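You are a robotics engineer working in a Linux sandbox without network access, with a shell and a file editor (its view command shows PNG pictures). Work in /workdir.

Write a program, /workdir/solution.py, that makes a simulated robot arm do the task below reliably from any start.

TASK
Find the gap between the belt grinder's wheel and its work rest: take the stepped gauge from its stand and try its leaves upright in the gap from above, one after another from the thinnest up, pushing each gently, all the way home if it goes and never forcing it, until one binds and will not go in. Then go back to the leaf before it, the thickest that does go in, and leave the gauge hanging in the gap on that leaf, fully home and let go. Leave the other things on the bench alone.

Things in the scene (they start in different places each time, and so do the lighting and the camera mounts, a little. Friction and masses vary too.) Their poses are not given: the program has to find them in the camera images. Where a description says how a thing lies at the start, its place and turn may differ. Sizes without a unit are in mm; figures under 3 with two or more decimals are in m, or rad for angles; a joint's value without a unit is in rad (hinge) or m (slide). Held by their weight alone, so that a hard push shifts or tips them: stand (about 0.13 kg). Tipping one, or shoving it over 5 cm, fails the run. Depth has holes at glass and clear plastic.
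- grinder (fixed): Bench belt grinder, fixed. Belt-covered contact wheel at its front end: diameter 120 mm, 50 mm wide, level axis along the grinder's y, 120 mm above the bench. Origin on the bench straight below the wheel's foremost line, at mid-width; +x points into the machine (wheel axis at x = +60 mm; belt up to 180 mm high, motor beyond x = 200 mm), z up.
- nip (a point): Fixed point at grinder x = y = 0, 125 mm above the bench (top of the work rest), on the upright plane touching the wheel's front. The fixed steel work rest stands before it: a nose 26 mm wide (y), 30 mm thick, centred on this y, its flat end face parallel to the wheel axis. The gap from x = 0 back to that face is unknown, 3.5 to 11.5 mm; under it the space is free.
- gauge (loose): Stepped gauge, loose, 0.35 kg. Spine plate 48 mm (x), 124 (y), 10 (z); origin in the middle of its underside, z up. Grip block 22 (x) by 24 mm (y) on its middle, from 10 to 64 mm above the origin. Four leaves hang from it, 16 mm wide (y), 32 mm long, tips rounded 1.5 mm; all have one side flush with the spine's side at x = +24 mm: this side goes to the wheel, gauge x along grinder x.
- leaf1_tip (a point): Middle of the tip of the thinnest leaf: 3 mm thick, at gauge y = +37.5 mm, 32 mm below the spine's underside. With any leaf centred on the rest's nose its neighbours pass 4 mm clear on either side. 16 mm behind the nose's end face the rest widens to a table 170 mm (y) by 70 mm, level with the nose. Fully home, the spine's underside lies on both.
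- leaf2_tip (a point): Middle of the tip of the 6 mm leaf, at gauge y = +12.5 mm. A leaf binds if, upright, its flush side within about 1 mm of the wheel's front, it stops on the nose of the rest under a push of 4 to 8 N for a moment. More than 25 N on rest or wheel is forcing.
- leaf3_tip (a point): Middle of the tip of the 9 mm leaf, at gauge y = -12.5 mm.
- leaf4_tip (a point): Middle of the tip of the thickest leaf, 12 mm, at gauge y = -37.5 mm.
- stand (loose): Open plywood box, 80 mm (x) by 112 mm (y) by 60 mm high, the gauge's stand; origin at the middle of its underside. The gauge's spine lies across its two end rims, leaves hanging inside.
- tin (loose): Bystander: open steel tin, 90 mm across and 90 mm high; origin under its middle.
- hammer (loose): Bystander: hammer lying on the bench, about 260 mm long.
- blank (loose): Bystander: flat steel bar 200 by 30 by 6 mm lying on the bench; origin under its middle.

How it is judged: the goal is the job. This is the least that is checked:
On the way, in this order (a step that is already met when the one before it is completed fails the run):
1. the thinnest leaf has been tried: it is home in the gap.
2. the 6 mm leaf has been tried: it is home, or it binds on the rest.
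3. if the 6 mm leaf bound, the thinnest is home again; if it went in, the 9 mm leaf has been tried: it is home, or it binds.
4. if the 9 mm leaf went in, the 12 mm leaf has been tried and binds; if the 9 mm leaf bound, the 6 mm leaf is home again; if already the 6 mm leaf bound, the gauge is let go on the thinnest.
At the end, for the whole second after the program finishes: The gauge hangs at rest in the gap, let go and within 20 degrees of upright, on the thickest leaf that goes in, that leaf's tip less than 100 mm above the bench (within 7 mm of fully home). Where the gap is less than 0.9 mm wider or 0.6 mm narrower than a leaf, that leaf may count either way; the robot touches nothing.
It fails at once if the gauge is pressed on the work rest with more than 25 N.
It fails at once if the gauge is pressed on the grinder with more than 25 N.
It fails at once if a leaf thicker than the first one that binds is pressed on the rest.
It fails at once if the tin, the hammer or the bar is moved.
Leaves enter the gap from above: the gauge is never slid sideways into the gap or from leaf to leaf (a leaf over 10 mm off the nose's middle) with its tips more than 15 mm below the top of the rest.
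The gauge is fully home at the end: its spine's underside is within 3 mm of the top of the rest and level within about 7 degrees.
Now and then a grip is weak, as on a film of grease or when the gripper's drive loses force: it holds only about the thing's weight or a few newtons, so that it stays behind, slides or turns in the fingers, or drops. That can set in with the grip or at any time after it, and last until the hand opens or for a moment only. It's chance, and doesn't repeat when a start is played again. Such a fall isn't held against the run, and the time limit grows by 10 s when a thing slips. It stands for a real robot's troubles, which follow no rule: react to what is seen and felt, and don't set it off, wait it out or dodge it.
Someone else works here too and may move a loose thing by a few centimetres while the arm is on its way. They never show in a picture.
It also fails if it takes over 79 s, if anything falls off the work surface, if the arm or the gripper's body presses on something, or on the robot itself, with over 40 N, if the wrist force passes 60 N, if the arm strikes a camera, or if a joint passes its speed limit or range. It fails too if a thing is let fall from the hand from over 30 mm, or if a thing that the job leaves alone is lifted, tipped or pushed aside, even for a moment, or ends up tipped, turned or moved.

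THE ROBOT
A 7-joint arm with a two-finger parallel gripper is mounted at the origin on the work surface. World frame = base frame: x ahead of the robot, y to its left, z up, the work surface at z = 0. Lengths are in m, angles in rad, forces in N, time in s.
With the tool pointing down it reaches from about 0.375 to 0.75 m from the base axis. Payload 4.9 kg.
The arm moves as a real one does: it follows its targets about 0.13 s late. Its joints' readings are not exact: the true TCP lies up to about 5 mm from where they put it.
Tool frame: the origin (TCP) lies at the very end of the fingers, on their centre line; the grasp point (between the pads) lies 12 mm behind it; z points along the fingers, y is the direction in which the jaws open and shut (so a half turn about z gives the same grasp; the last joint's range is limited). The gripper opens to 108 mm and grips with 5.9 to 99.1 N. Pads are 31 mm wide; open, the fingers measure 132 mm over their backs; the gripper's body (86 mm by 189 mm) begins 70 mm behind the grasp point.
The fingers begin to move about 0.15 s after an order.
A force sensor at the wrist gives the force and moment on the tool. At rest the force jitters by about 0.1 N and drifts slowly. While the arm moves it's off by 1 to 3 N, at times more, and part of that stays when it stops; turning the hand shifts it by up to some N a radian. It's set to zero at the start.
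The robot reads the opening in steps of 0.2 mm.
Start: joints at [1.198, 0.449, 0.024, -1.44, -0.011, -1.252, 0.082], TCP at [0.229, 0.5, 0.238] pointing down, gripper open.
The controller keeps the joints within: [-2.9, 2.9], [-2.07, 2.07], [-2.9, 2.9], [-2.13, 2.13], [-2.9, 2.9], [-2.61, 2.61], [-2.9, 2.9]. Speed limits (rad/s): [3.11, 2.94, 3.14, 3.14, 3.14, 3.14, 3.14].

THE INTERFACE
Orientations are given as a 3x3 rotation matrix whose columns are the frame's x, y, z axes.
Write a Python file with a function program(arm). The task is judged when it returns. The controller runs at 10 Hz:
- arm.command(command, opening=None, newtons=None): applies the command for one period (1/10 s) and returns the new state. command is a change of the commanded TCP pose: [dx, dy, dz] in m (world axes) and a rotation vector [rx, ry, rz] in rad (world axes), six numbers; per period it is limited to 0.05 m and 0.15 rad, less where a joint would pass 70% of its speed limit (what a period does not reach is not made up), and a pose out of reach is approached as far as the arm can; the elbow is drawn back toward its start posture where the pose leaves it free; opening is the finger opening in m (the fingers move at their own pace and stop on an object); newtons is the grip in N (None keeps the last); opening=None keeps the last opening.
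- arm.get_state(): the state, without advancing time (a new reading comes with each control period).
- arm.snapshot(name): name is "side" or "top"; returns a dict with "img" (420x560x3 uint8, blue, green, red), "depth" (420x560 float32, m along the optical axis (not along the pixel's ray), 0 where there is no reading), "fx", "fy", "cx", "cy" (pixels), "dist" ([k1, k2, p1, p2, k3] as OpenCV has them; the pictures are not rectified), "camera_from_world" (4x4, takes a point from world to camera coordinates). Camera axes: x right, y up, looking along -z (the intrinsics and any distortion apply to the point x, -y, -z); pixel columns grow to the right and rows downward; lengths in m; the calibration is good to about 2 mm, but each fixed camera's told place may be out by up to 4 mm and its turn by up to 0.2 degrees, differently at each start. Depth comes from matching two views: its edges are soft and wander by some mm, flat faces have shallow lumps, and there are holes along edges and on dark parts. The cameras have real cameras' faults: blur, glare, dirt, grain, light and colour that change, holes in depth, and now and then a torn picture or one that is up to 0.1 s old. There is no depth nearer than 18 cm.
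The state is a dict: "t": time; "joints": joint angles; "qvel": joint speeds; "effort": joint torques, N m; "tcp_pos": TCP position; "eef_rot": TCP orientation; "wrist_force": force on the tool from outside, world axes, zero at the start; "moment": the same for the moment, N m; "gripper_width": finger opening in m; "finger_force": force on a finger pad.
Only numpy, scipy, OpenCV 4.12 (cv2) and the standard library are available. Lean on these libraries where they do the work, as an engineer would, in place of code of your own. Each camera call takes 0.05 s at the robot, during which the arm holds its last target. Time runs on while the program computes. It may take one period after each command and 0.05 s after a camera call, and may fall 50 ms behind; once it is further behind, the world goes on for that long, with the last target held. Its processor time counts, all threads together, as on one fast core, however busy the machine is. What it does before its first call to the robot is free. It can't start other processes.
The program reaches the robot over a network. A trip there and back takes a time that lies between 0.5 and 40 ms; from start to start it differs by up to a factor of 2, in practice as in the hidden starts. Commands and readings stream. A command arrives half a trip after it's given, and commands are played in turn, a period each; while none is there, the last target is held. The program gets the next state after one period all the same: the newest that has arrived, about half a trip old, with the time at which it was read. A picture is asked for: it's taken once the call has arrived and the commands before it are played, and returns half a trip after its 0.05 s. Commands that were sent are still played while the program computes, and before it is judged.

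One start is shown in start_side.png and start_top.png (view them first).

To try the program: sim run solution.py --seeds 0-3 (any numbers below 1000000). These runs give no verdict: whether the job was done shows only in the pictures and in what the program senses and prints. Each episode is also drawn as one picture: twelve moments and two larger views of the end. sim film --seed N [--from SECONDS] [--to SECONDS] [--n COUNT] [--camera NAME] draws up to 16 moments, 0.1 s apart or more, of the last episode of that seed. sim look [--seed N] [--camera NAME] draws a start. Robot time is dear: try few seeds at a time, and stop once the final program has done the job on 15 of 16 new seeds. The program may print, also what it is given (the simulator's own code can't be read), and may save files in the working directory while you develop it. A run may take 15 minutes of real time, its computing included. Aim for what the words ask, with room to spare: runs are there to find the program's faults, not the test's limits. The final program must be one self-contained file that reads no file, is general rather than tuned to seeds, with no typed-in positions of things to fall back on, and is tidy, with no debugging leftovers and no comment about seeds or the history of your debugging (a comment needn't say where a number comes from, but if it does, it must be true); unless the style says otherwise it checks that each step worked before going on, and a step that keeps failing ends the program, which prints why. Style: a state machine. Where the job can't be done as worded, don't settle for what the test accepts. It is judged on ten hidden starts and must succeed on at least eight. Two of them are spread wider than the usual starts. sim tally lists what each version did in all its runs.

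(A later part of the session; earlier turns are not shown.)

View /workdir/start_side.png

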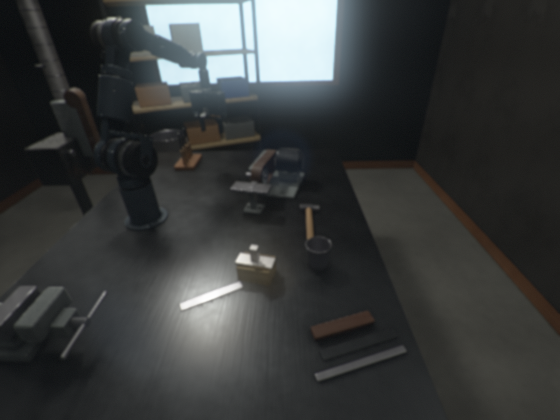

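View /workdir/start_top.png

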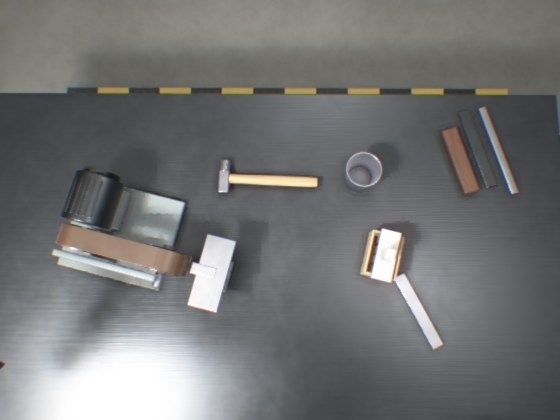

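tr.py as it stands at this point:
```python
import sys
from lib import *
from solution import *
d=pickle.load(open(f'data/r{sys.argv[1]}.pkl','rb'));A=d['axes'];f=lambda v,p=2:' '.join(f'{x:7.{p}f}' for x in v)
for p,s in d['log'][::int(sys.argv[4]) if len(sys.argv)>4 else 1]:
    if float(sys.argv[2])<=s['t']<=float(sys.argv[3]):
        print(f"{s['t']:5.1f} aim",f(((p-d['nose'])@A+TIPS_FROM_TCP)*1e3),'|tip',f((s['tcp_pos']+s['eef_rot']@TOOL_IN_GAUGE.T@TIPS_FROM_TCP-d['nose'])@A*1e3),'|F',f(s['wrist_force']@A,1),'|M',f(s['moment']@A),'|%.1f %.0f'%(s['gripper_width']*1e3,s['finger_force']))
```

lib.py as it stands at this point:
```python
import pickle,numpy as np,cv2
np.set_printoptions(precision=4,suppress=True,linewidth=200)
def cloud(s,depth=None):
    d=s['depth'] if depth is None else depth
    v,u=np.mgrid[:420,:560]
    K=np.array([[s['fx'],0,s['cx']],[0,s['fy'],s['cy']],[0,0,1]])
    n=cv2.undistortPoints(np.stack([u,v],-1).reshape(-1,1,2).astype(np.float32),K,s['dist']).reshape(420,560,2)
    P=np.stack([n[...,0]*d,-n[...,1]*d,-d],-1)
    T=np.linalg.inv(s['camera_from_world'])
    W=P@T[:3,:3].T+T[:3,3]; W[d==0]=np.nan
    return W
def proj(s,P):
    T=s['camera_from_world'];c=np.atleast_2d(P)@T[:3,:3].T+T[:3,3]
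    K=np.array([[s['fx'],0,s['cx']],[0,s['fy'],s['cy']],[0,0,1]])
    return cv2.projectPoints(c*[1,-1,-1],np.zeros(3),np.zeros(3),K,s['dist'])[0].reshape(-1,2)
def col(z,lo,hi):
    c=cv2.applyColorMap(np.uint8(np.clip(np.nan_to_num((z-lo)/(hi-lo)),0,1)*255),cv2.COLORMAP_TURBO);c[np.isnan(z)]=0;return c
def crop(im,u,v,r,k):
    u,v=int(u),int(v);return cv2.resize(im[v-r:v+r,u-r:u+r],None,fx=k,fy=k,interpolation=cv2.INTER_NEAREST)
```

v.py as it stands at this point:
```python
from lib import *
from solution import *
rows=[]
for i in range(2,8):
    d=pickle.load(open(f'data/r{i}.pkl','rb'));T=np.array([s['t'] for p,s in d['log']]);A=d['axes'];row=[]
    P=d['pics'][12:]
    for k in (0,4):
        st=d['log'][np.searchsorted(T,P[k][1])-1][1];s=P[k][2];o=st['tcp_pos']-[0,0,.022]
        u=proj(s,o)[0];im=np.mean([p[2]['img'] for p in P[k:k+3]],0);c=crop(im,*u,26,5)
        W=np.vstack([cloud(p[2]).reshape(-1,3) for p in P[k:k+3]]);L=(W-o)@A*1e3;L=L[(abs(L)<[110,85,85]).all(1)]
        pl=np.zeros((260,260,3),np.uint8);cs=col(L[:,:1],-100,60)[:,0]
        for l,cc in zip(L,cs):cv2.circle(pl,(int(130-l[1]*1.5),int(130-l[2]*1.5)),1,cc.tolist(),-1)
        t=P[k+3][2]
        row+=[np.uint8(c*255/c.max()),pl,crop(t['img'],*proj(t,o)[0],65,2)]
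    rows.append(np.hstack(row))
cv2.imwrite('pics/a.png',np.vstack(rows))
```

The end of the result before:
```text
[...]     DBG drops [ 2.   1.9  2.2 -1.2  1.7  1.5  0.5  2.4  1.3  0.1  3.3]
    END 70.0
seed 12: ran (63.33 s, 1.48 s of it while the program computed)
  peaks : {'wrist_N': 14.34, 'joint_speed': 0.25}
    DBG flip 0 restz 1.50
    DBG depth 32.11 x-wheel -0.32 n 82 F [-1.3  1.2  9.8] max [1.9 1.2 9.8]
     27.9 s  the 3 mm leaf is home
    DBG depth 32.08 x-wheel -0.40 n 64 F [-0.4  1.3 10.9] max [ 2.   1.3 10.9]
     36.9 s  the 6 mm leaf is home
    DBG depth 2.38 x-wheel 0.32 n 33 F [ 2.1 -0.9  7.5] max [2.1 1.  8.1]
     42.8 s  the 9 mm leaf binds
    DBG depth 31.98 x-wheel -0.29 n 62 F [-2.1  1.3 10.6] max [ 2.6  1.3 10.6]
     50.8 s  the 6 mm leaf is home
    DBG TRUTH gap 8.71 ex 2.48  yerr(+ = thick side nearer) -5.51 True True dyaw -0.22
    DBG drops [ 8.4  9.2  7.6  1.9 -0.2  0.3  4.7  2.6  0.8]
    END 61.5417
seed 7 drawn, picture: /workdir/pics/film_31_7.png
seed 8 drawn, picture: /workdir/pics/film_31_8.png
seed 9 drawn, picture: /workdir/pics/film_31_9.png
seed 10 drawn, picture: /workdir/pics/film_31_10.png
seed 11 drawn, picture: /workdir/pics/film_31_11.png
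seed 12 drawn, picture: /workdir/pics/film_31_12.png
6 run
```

```bash
cd /workdir; python3 tr.py 8 12.6 14.2 | tr -s ' '; python3 tr.py 8 25.2 27.6 | tr -s ' ';echo; python3 tr.py 11 58.2 59.3 | tr -s ' '; echo; python3 tr.py 12 9.3 11.5 | tr -s ' '; cat > v.py <<'E'
from lib import *
rows=[]
for i in range(7,13):
    d=pickle.load(open(f'data/r{i}.pkl','rb'));row=[];out=[]
    for k,(t,rz,P) in enumerate(d['clouds']):
        P=P*1e3;t=t*1e3;L=P-t;o=np.sign(t[1])
        tb=P[(P[:,0]>-78)&(P[:,0]<-40)&(abs(P[:,1])<70)&(abs(P[:,2])<12)]
        w=L[(L[:,0]>-18)&(L[:,0]<22)&(L[:,1]*o>24)&(L[:,1]*o<54)&(L[:,2]>-60)&(L[:,2]<25)]
        w2=L[(L[:,0]>-25)&(L[:,0]<28)&(abs(L[:,1])>26)&(abs(L[:,1])<52)&(L[:,2]>-60)&(L[:,2]<15)&(P[:,2]>np.median(tb[:,2])+4)]
        out.append([t[2],len(w),np.median(tb[:,2]),-np.percentile(w[:,2],75) if len(w) else np.nan,len(w2),-np.percentile(w2[:,2],80)+np.median(tb[:,2])])
        if k in(0,1,2,4,6):
            for ax,sel in((1,(abs(L[:,0])<40)),(0,(L[:,1]*o>24)&(L[:,1]*o<54))):
                pl=np.zeros((200,170,3),np.uint8);cv2.line(pl,(0,60),(170,60),(90,90,90))
                for l,cc in zip(L[sel],col(L[sel][:,:1],-60,40)[:,0]):cv2.circle(pl,(int(85+l[ax]*1.2),int(60-l[2]*1.2)),1,cc.tolist(),-1)
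                row.append(pl)
    print(i);print(np.round(out,1).T);rows.append(np.hstack(row))
cv2.imwrite('pics/a.png',np.vstack(rows))
E
python3 v.py
```

View /workdir/pics/a.png

```text
 12.6 aim -369.45 132.59 45.00 |tip -378.57 116.67 44.30 |F 0.4 0.1 -3.6 |M 0.01 0.04 -0.01 |21.9 55
 12.7 aim -364.42 127.11 45.00 |tip -377.63 116.14 45.07 |F 0.4 0.2 -3.9 |M 0.05 0.10 -0.01 |21.9 55
 12.8 aim -355.99 118.27 45.00 |tip -374.02 112.76 45.12 |F -0.5 0.2 -3.0 |M 0.07 0.11 -0.00 |21.9 55
 12.9 aim -344.10 106.50 45.00 |tip -366.55 105.41 45.22 |F -0.1 -1.3 -4.9 |M 0.06 0.12 -0.03 |21.9 55
 13.0 aim -328.75 92.37 45.00 |tip -355.39 95.01 45.40 |F -0.9 -0.1 -5.1 |M 0.05 0.11 0.00 |21.9 55
 13.1 aim -309.98 76.57 45.00 |tip -340.79 82.30 45.71 |F 0.8 -0.0 -4.6 |M 0.03 0.11 -0.01 |21.9 55
 13.2 aim -287.96 59.86 45.00 |tip -322.79 67.91 46.01 |F 0.0 1.4 -4.2 |M 0.01 0.11 -0.01 |21.9 27
 13.3 aim -262.99 43.01 45.00 |tip -301.45 52.61 45.99 |F 3.1 -1.5 -2.5 |M 0.01 0.10 -0.02 |21.9 55
 13.4 aim -235.55 26.78 45.00 |tip -277.06 36.96 45.97 |F 0.7 1.6 -4.2 |M -0.02 0.09 -0.01 |21.9 55
 13.5 aim -206.28 11.82 45.00 |tip -249.97 21.72 45.99 |F -1.5 -1.3 -4.5 |M -0.02 0.07 -0.03 |21.9 55
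 13.6 aim -175.94 -1.36 45.00 |tip -220.81 7.53 45.98 |F 0.4 -1.2 -4.1 |M -0.02 0.06 -0.00 |21.9 55
 13.7 aim -145.44 -12.43 45.00 |tip -190.27 -5.01 45.97 |F 1.1 -0.7 -4.6 |M -0.06 0.03 -0.00 |21.9 55
 13.8 aim -115.72 -21.27 45.00 |tip -159.22 -15.59 45.99 |F 1.9 -2.5 -3.2 |M -0.06 0.02 -0.01 |21.9 55
 13.9 aim -87.74 -27.92 45.00 |tip -128.66 -23.97 45.98 |F 2.0 -1.6 -3.0 |M -0.06 -0.01 0.00 |21.9 55
 14.0 aim -62.40 -32.61 45.00 |tip -99.44 -30.21 45.98 |F 1.5 -1.1 -2.7 |M -0.06 -0.01 0.00 |21.9 55
 14.1 aim -40.51 -35.66 45.00 |tip -72.61 -34.46 45.98 |F 3.2 1.5 -5.1 |M -0.05 -0.05 -0.02 |21.9 55
 14.2 aim -22.75 -37.48 45.00 |tip -48.89 -37.09 45.98 |F 1.1 0.5 -2.6 |M -0.04 -0.07 -0.01 |21.9 55
 25.2 aim 8.97 -39.00 -20.13 |tip 9.12 -39.17 -18.50 |F 0.8 -0.3 -3.6 |M -0.01 0.03 -0.00 |21.9 55
 25.3 aim 8.97 -39.00 -20.93 |tip 9.13 -39.17 -19.31 |F 0.5 -0.5 -3.7 |M -0.01 0.02 -0.01 |21.9 55
 25.4 aim 8.97 -39.00 -21.73 |tip 9.13 -39.17 -20.11 |F 0.4 -0.4 -3.7 |M -0.02 0.02 0.01 |21.9 55
 25.5 aim 8.97 -39.00 -22.53 |tip 9.13 -39.18 -20.90 |F 0.7 -0.1 -3.9 |M -0.01 0.01 -0.01 |21.9 55
 25.6 aim 8.97 -39.00 -23.33 |tip 9.14 -39.17 -21.70 |F 0.6 -0.1 -3.6 |M -0.01 0.02 0.00 |21.9 55
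 25.7 aim 8.97 -39.00 -24.13 |tip 9.12 -39.15 -22.51 |F 0.5 0.3 -3.5 |M -0.00 0.02 0.01 |21.9 55
 25.8 aim 8.97 -39.00 -24.88 |tip 9.12 -39.18 -23.31 |F 0.6 0.0 -3.6 |M 0.00 0.02 -0.02 |21.9 55
 25.9 aim 8.97 -39.00 -25.56 |tip 9.12 -39.19 -24.02 |F 0.9 0.8 0.8 |M -0.01 -0.00 -0.01 |21.9 55
 26.0 aim 8.97 -39.00 -26.18 |tip 9.08 -39.67 -24.18 |F 0.9 1.1 4.8 |M -0.04 -0.02 0.00 |21.9 55
 26.1 aim 8.97 -39.00 -26.27 |tip 9.03 -39.96 -24.34 |F 1.0 2.5 10.5 |M -0.01 -0.07 0.01 |21.9 55
 26.2 aim 8.97 -39.00 -26.19 |tip 9.01 -40.15 -24.37 |F 1.0 2.7 10.9 |M 0.00 -0.05 -0.01 |21.9 55
 26.3 aim 8.97 -39.00 -26.00 |tip 9.00 -40.18 -24.37 |F 1.2 2.3 10.5 |M -0.05 -0.08 0.01 |21.9 55
 26.4 aim 8.97 -39.00 -25.80 |tip 8.99 -40.17 -24.37 |F 0.8 1.7 10.1 |M -0.13 -0.06 0.01 |21.9 55
 26.5 aim 8.97 -39.00 -25.60 |tip 9.00 -40.16 -24.36 |F 1.1 1.2 9.7 |M -0.28 -0.06 0.01 |21.9 55
 26.6 aim 8.97 -39.00 -25.42 |tip 9.01 -40.15 -24.36 |F 1.0 0.6 9.2 |M -0.37 -0.05 0.01 |21.9 55
 26.7 aim 8.97 -39.00 -25.26 |tip 8.99 -40.14 -24.37 |F 0.9 0.3 8.8 |M -0.48 -0.07 -0.01 |21.9 55
 27.2 aim 8.97 -39.00 -24.36 |tip 8.99 -40.17 -24.34 |F 0.9 0.3 8.0 |M -0.42 -0.05 0.02 |21.9 55
 27.3 aim 8.97 -39.00 -24.36 |tip 9.01 -40.20 -24.25 |F 0.7 -1.1 3.6 |M -0.64 0.01 -0.01 |21.9 55
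 27.4 aim 8.97 -39.00 -24.36 |tip 9.07 -39.59 -24.26 |F 0.4 -0.3 -0.2 |M 0.02 0.02 -0.01 |22.7 0
 27.5 aim 8.97 -39.00 -24.36 |tip 9.11 -38.91 -24.25 |F 0.4 -0.0 0.0 |M -0.01 0.02 -0.02 |25.2 0
 27.6 aim 8.97 -39.00 -24.36 |tip 9.12 -38.88 -24.26 |F 0.5 0.0 -0.0 |M -0.01 0.02 -0.00 |25.4 0

 58.2 aim 14.72 11.00 -27.60 |tip 14.91 10.89 -25.89 |F 0.4 0.5 -3.5 |M 0.00 0.05 0.00 |21.9 57
 58.3 aim 14.72 11.00 -28.40 |tip 14.93 10.83 -26.65 |F 0.4 -0.3 -3.1 |M 0.02 0.08 0.01 |21.9 55
 58.4 aim 14.72 11.00 -29.20 |tip 14.90 10.79 -27.42 |F -0.1 -0.2 -2.8 |M 0.02 0.10 0.01 |21.9 55
 58.5 aim 14.72 11.00 -30.00 |tip 14.91 10.83 -28.24 |F -0.3 -0.3 -2.8 |M 0.02 0.10 -0.01 |21.9 55
 58.6 aim 14.72 11.00 -30.67 |tip 14.91 10.86 -29.06 |F -0.4 -0.1 -2.6 |M 0.02 0.12 0.01 |21.9 55
 58.7 aim 14.72 11.00 -31.13 |tip 14.89 10.88 -29.81 |F -0.6 -0.6 -2.3 |M 0.03 0.13 0.02 |21.9 55
 58.8 aim 14.72 11.00 -31.40 |tip 14.86 10.82 -29.97 |F -1.9 1.8 9.0 |M 0.38 0.35 0.02 |21.9 55
 58.9 aim 14.69 11.00 -31.36 |tip 14.88 10.73 -30.06 |F -2.7 2.0 9.8 |M 0.36 0.50 0.01 |21.9 55
 59.0 aim 14.61 11.00 -31.25 |tip 14.87 10.67 -30.15 |F -2.5 2.2 10.5 |M 0.37 0.45 -0.00 |21.9 55
 59.1 aim 14.55 11.00 -31.11 |tip 14.87 10.67 -30.15 |F -2.0 2.0 10.0 |M 0.38 0.35 0.00 |21.9 55
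 59.2 aim 14.51 11.00 -30.92 |tip 14.87 10.66 -30.15 |F -1.7 2.2 9.8 |M 0.34 0.25 0.01 |21.9 55

 9.4 aim -476.53 -194.41 -94.40 |tip -476.99 -189.39 -93.32 |F -0.9 0.3 1.4 |M -0.10 0.26 0.04 |25.4 1
 9.5 aim -476.53 -194.41 -94.70 |tip -477.00 -189.37 -93.58 |F -0.9 0.0 1.6 |M -0.09 0.25 0.01 |25.4 1
 9.6 aim -476.53 -194.41 -95.00 |tip -476.97 -189.37 -93.85 |F -1.0 -0.1 1.3 |M -0.09 0.24 0.02 |25.4 1
 9.7 aim -476.53 -194.41 -95.30 |tip -476.90 -189.37 -94.11 |F -1.0 0.1 1.4 |M -0.06 0.23 0.02 |25.4 1
 9.8 aim -476.53 -194.41 -95.60 |tip -476.90 -189.42 -94.34 |F -0.7 0.2 1.2 |M -0.06 0.20 0.02 |25.4 0
 9.9 aim -476.53 -194.41 -95.90 |tip -476.90 -189.44 -94.57 |F -1.0 0.3 1.3 |M -0.07 0.20 0.01 |25.4 0
 10.0 aim -476.53 -194.41 -96.20 |tip -476.91 -189.45 -94.90 |F -0.7 0.3 1.1 |M -0.08 0.20 0.02 |25.4 0
 10.1 aim -476.53 -194.41 -96.50 |tip -476.89 -189.43 -95.35 |F -0.8 0.1 1.3 |M -0.09 0.21 0.02 |25.4 0
 10.2 aim -476.53 -194.41 -96.80 |tip -476.90 -189.42 -95.50 |F 0.6 1.8 8.7 |M 0.24 -0.20 0.02 |25.4 4
 10.3 aim -476.53 -194.41 -95.50 |tip -476.93 -189.41 -95.55 |F 1.7 3.5 14.5 |M 0.59 -0.51 0.03 |25.4 7
 10.4 aim -476.53 -194.41 -95.50 |tip -476.91 -189.39 -95.49 |F 0.5 2.2 7.5 |M 0.30 -0.16 0.04 |25.4 4
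 10.5 aim -476.53 -194.41 -95.50 |tip -477.04 -189.41 -95.47 |F -1.9 -0.7 4.9 |M -0.26 0.28 0.05 |24.5 4
 10.6 aim -476.53 -194.41 -95.50 |tip -477.19 -189.39 -95.49 |F -0.3 1.1 6.7 |M 0.09 -0.01 -0.02 |21.9 56
 10.7 aim -476.53 -194.41 -95.50 |tip -477.19 -189.38 -95.49 |F -0.8 0.9 6.2 |M 0.02 0.09 -0.00 |21.9 56
 10.8 aim -476.53 -194.41 -94.00 |tip -477.17 -189.40 -95.45 |F -0.9 0.9 4.0 |M 0.01 0.14 -0.01 |21.9 56
 10.9 aim -476.53 -194.41 -91.00 |tip -476.61 -188.96 -95.22 |F -0.0 0.6 -3.9 |M -0.04 0.00 0.01 |21.9 55
 11.0 aim -476.53 -194.41 -89.50 |tip -476.03 -187.96 -93.47 |F 0.6 0.2 -2.8 |M 0.00 0.01 0.03 |21.9 55
 11.1 aim -476.53 -194.41 -89.50 |tip -476.43 -188.52 -90.70 |F 0.6 -0.1 -3.2 |M -0.04 0.06 0.02 |21.9 55
 11.2 aim -476.53 -194.41 -89.50 |tip -476.75 -189.10 -89.32 |F -0.2 0.4 -3.6 |M -0.06 0.03 0.01 |21.9 55
 11.3 aim -476.53 -194.41 -89.50 |tip -476.76 -189.08 -89.21 |F -0.1 0.7 -3.7 |M -0.04 0.03 0.01 |21.9 55
 11.4 aim -476.53 -194.41 -89.50 |tip -476.79 -189.11 -89.23 |F -0.1 0.5 -3.6 |M -0.04 0.03 0.02 |21.9 55
 11.5 aim -476.53 -194.41 -87.21 |tip -476.81 -189.12 -89.16 |F -0.3 0.8 -3.6 |M -0.04 0.02 0.02 |21.9 55
Traceback (most recent call last):
  File "/workdir/v.py", line 4, in <module>
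    d=pickle.load(open(f'data/r{i}.pkl','rb'));row=[];out=[]
_pickle.UnpicklingError: pickle data was truncated
```

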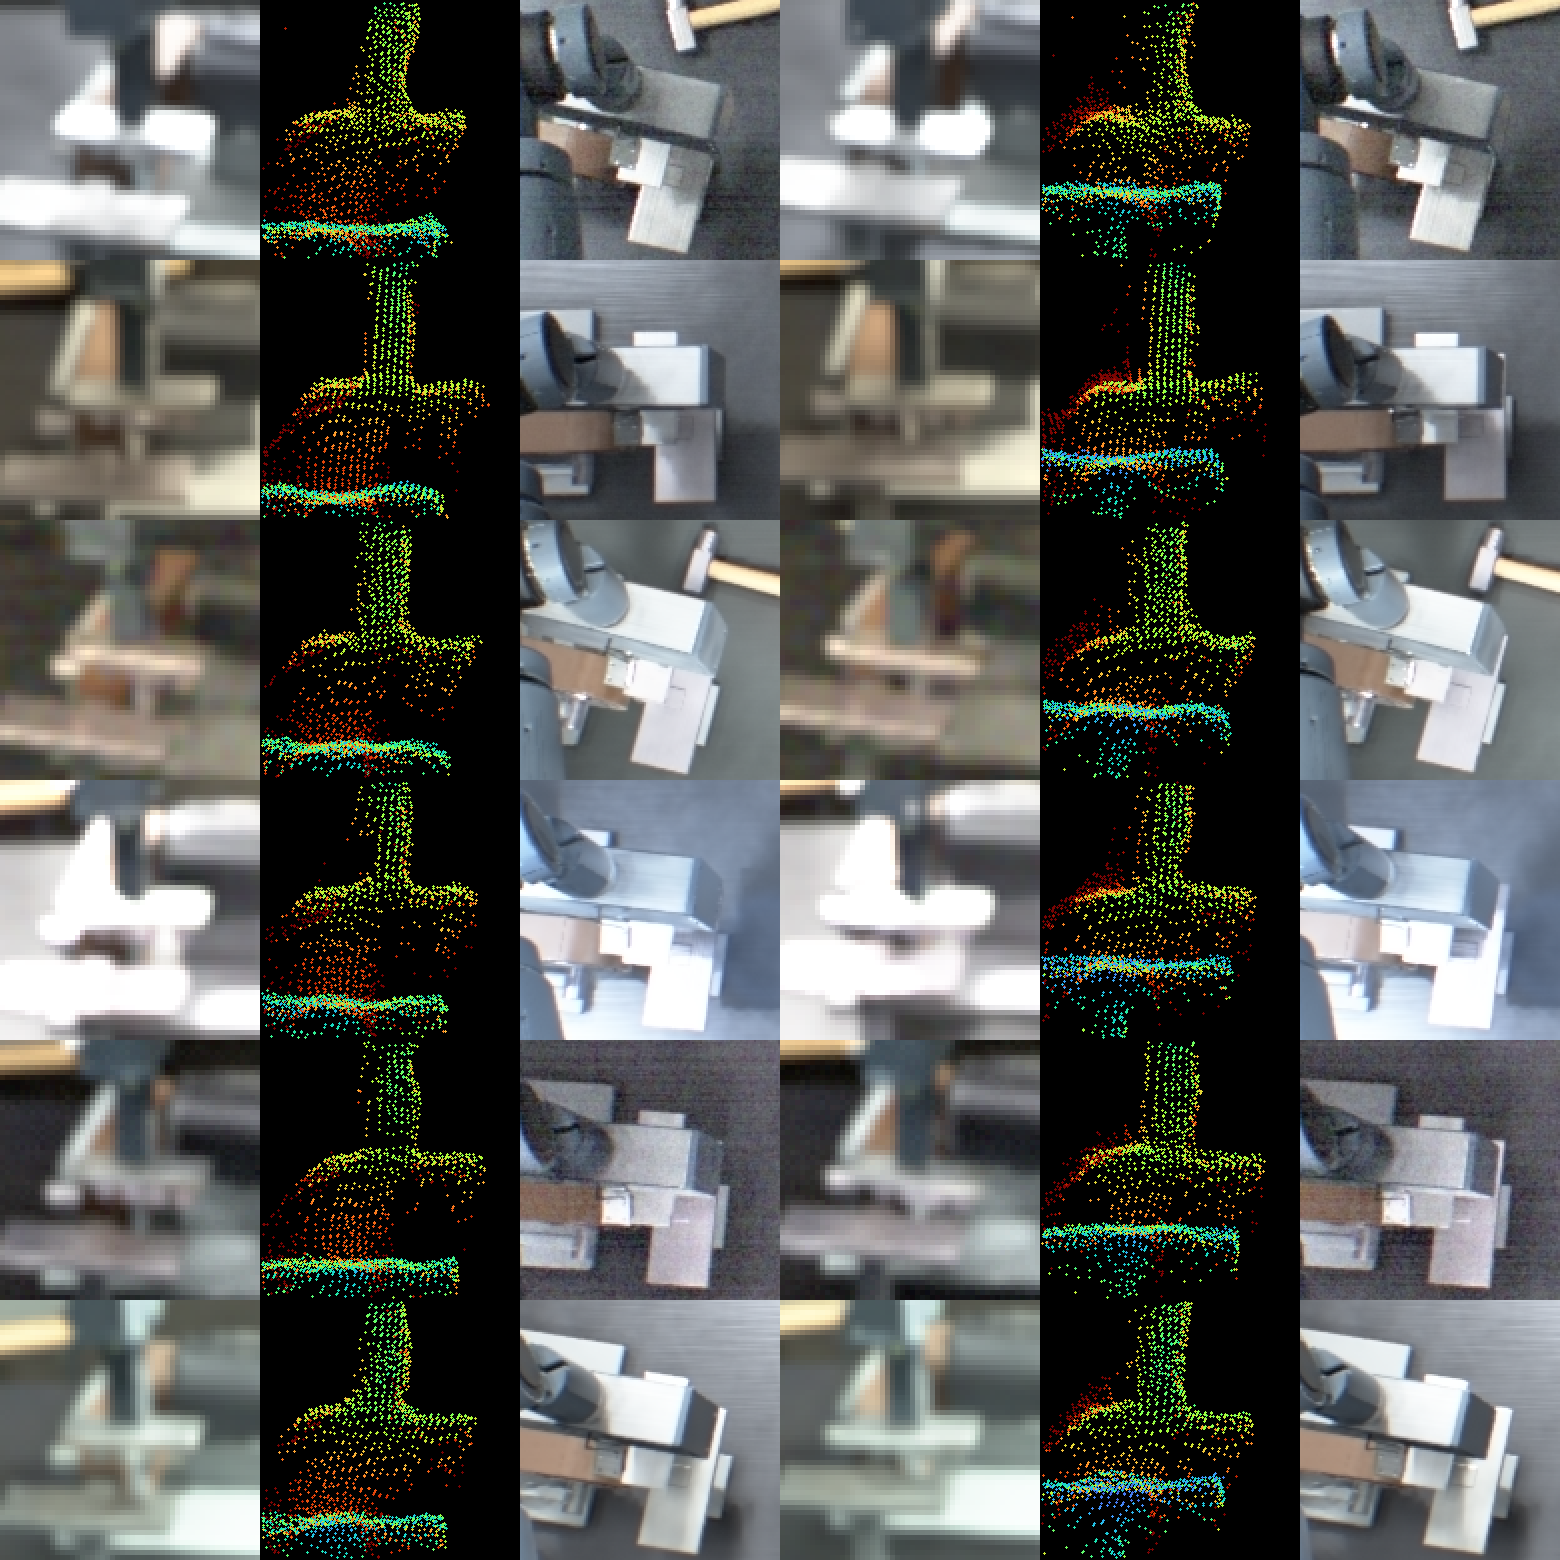

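```bash
cd /workdir; sed -i 's/range(7,13)/range(8,13)/' v.py; python3 v.py; python3 tr.py 11 50 58.3 2 | cut -d'|' -f1,3-| tr -s ' '
```

View /workdir/pics/a.png

```text
8
[[87.  16.7 47.3 42.7 47.9 10.4 47.4]
 [27.  18.  27.  28.  26.  20.  27. ]
 [-1.9  0.1 -1.7 -2.3 -2.  -0.1 -2. ]
 [12.2 11.5  6.3  3.6  8.3  4.4  5.9]
 [83.  54.  72.  74.  72.  52.  74. ]
 [ 8.7  1.5  2.8 -0.8  0.3 -5.8  1.8]]
9
[[87.  10.6 47.6 39.  48.3 10.6 47.6]
 [31.  23.  16.  32.  33.  21.  17. ]
 [-0.9  0.1 -0.4  0.1 -0.3  0.3 -0.3]
 [-0.9  2.3  4.8  5.5  3.8  4.2  5.6]
 [70.  54.  69.  56.  61.  48.  66. ]
 [-2.5 -3.6 -1.8 -2.1 -2.8 -0.5 -1.9]]
10
[[ 87.   10.7  47.7  10.6  47.6  42.9  48.1  10.6  47.6]
 [ 51.   38.   35.   23.   48.   46.   48.   25.   52. ]
 [  1.7   0.4   1.4   2.3   0.1   1.    1.4   1.5   1.5]
 [ -1.3   2.5   7.1  -0.1   5.   -3.2  -1.7  -0.    3.5]
 [104.   68.   98.   55.   80.   85.   84.   64.   79. ]
 [  1.3  -6.8   3.6  -1.8   0.6  -1.8   1.6  -1.1   1.8]]
11
[[87.  10.3 47.3 10.2 47.2 10.1 47.1 40.5 47.7 11.6 48.6]
 [33.  25.  30.  22.  43.  13.  23.  33.  28.  13.  28. ]
 [-1.  -0.4  0.6  0.3 -0.4  0.5  0.9  1.2 -0.1  0.3  0.8]
 [ 2.   1.9  2.2 -1.2  1.7  1.2  0.5  2.4  1.3  0.   3.3]
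 [70.  47.  74.  43.  60.  52.  63.  68.  74.  53.  70. ]
 [-1.1 -3.3  1.3 -0.8  0.9 -5.1  0.8  0.3 -1.5 -1.4  1.3]]
12
[[87.  10.4 47.4 10.3 47.3 40.5 47.9 10.3 47.3]
 [19.  13.  31.  16.  35.  24.  20.  18.  32. ]
 [-2.8 -0.7 -2.5 -0.8 -3.7 -1.3 -2.   0.8 -2.7]
 [ 8.4  9.2  7.6  1.9 -0.2  0.3  4.7  2.6  0.8]
 [50.  31.  83.  39.  62.  65.  62.  34.  63. ]
 [ 2.6 -8.6  1.6 -0.5 -4.9 -2.9 -0.9  0.5 -3.1]]
 50.1 aim 14.87 36.00 -1.20 |F 0.2 1.1 1.7 |M 0.03 -0.05 0.01 |21.9 58
 50.3 aim 14.87 36.00 -1.34 |F 0.2 1.1 1.7 |M 0.02 -0.06 0.00 |21.9 58
 50.5 aim 14.87 36.00 -1.43 |F 0.3 1.1 1.7 |M 0.04 -0.04 0.01 |21.9 58
 50.7 aim 14.87 36.00 -1.49 |F 0.2 1.2 1.3 |M 0.02 -0.05 0.01 |21.9 58
 50.9 aim 14.87 36.00 -1.52 |F 0.1 1.4 1.8 |M 0.05 -0.06 0.01 |21.9 58
 51.1 aim 14.87 36.00 -1.54 |F 0.1 1.3 1.6 |M 0.03 -0.04 0.01 |21.9 58
 51.6 aim 14.87 36.00 0.27 |F 0.1 1.3 1.6 |M 0.04 -0.07 0.02 |21.9 58
 51.8 aim 14.87 36.00 5.68 |F -0.9 0.3 -4.6 |M 0.04 0.04 -0.00 |21.9 57
 52.3 aim 14.94 33.63 5.73 |F -0.1 0.5 -4.2 |M 0.04 0.05 0.00 |21.9 57
 52.5 aim 15.11 19.67 6.00 |F 0.3 0.9 -4.7 |M 0.09 0.00 0.01 |21.9 57
 52.7 aim 15.00 11.00 6.17 |F -0.8 -0.7 -4.0 |M -0.07 0.01 0.00 |21.9 57
 52.9 aim 15.00 11.00 6.17 |F -0.2 0.0 -3.7 |M -0.02 0.02 -0.01 |21.9 57
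 53.1 aim 15.00 11.00 6.17 |F -0.0 0.1 -3.9 |M -0.00 0.02 0.01 |21.9 57
 53.3 aim 14.93 11.00 4.57 |F -0.2 0.5 -3.4 |M 0.03 0.04 -0.00 |21.9 57
 53.5 aim 14.75 11.00 2.97 |F -0.2 0.5 -3.7 |M 0.01 0.02 -0.01 |21.9 57
 53.7 aim 14.64 11.00 1.37 |F -0.2 0.1 -3.9 |M 0.02 0.03 -0.00 |21.9 57
 53.9 aim 14.67 11.00 0.50 |F 0.2 0.3 -3.9 |M 0.01 0.02 0.02 |21.9 57
 54.1 aim 14.72 11.00 0.16 |F 0.0 0.4 -3.7 |M 0.01 0.02 0.01 |21.9 57
 54.3 aim 14.72 11.00 -0.18 |F 0.3 0.4 -3.9 |M 0.01 0.03 0.01 |21.9 57
 54.5 aim 14.72 11.00 -0.52 |F 0.2 0.3 -3.8 |M 0.01 0.01 0.01 |21.9 57
 54.7 aim 14.72 11.00 -0.86 |F -0.2 0.2 -3.7 |M 0.00 0.02 -0.01 |21.9 57
 54.9 aim 14.72 11.00 -1.20 |F 0.0 0.2 -4.0 |M -0.01 0.02 0.00 |21.9 57
 55.1 aim 14.72 11.00 -2.80 |F -0.1 0.3 -3.9 |M -0.01 0.02 -0.01 |21.9 57
 55.3 aim 14.72 11.00 -4.40 |F 0.3 0.5 -3.8 |M 0.01 0.02 0.01 |21.9 57
 55.5 aim 14.72 11.00 -6.00 |F 0.0 0.3 -3.7 |M -0.02 0.01 -0.02 |21.9 57
 55.7 aim 14.72 11.00 -7.60 |F 0.3 -0.4 -3.6 |M 0.01 0.01 -0.00 |21.9 57
 55.9 aim 14.72 11.00 -9.20 |F 0.1 0.0 -4.4 |M 0.00 0.01 -0.01 |21.9 57
 56.1 aim 14.72 11.00 -10.80 |F 0.1 0.0 -3.9 |M 0.01 0.03 -0.01 |21.9 57
 56.3 aim 14.72 11.00 -12.40 |F 0.2 0.1 -4.0 |M 0.01 0.02 -0.00 |21.9 57
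 56.5 aim 14.72 11.00 -14.00 |F -0.2 0.3 -4.2 |M 0.00 0.02 0.00 |21.9 57
 56.7 aim 14.72 11.00 -15.60 |F 0.2 0.1 -3.4 |M -0.00 0.01 0.00 |21.9 57
 56.9 aim 14.72 11.00 -17.20 |F 0.1 0.6 -3.6 |M 0.02 0.01 -0.02 |21.9 57
 57.1 aim 14.72 11.00 -18.80 |F -0.2 0.2 -3.4 |M -0.00 0.02 0.01 |21.9 57
 57.3 aim 14.72 11.00 -20.40 |F -0.0 0.1 -3.5 |M 0.00 0.01 0.01 |21.9 57
 57.5 aim 14.72 11.00 -22.00 |F 0.0 0.5 -3.6 |M 0.01 0.02 -0.00 |21.9 57
 57.7 aim 14.72 11.00 -23.60 |F 0.4 0.6 -4.0 |M 0.01 0.03 0.00 |21.9 57
 57.9 aim 14.72 11.00 -25.20 |F 0.5 0.2 -3.9 |M 0.00 0.03 0.00 |21.9 57
 58.1 aim 14.72 11.00 -26.80 |F 0.1 0.6 -4.2 |M 0.01 0.03 0.01 |21.9 57
```

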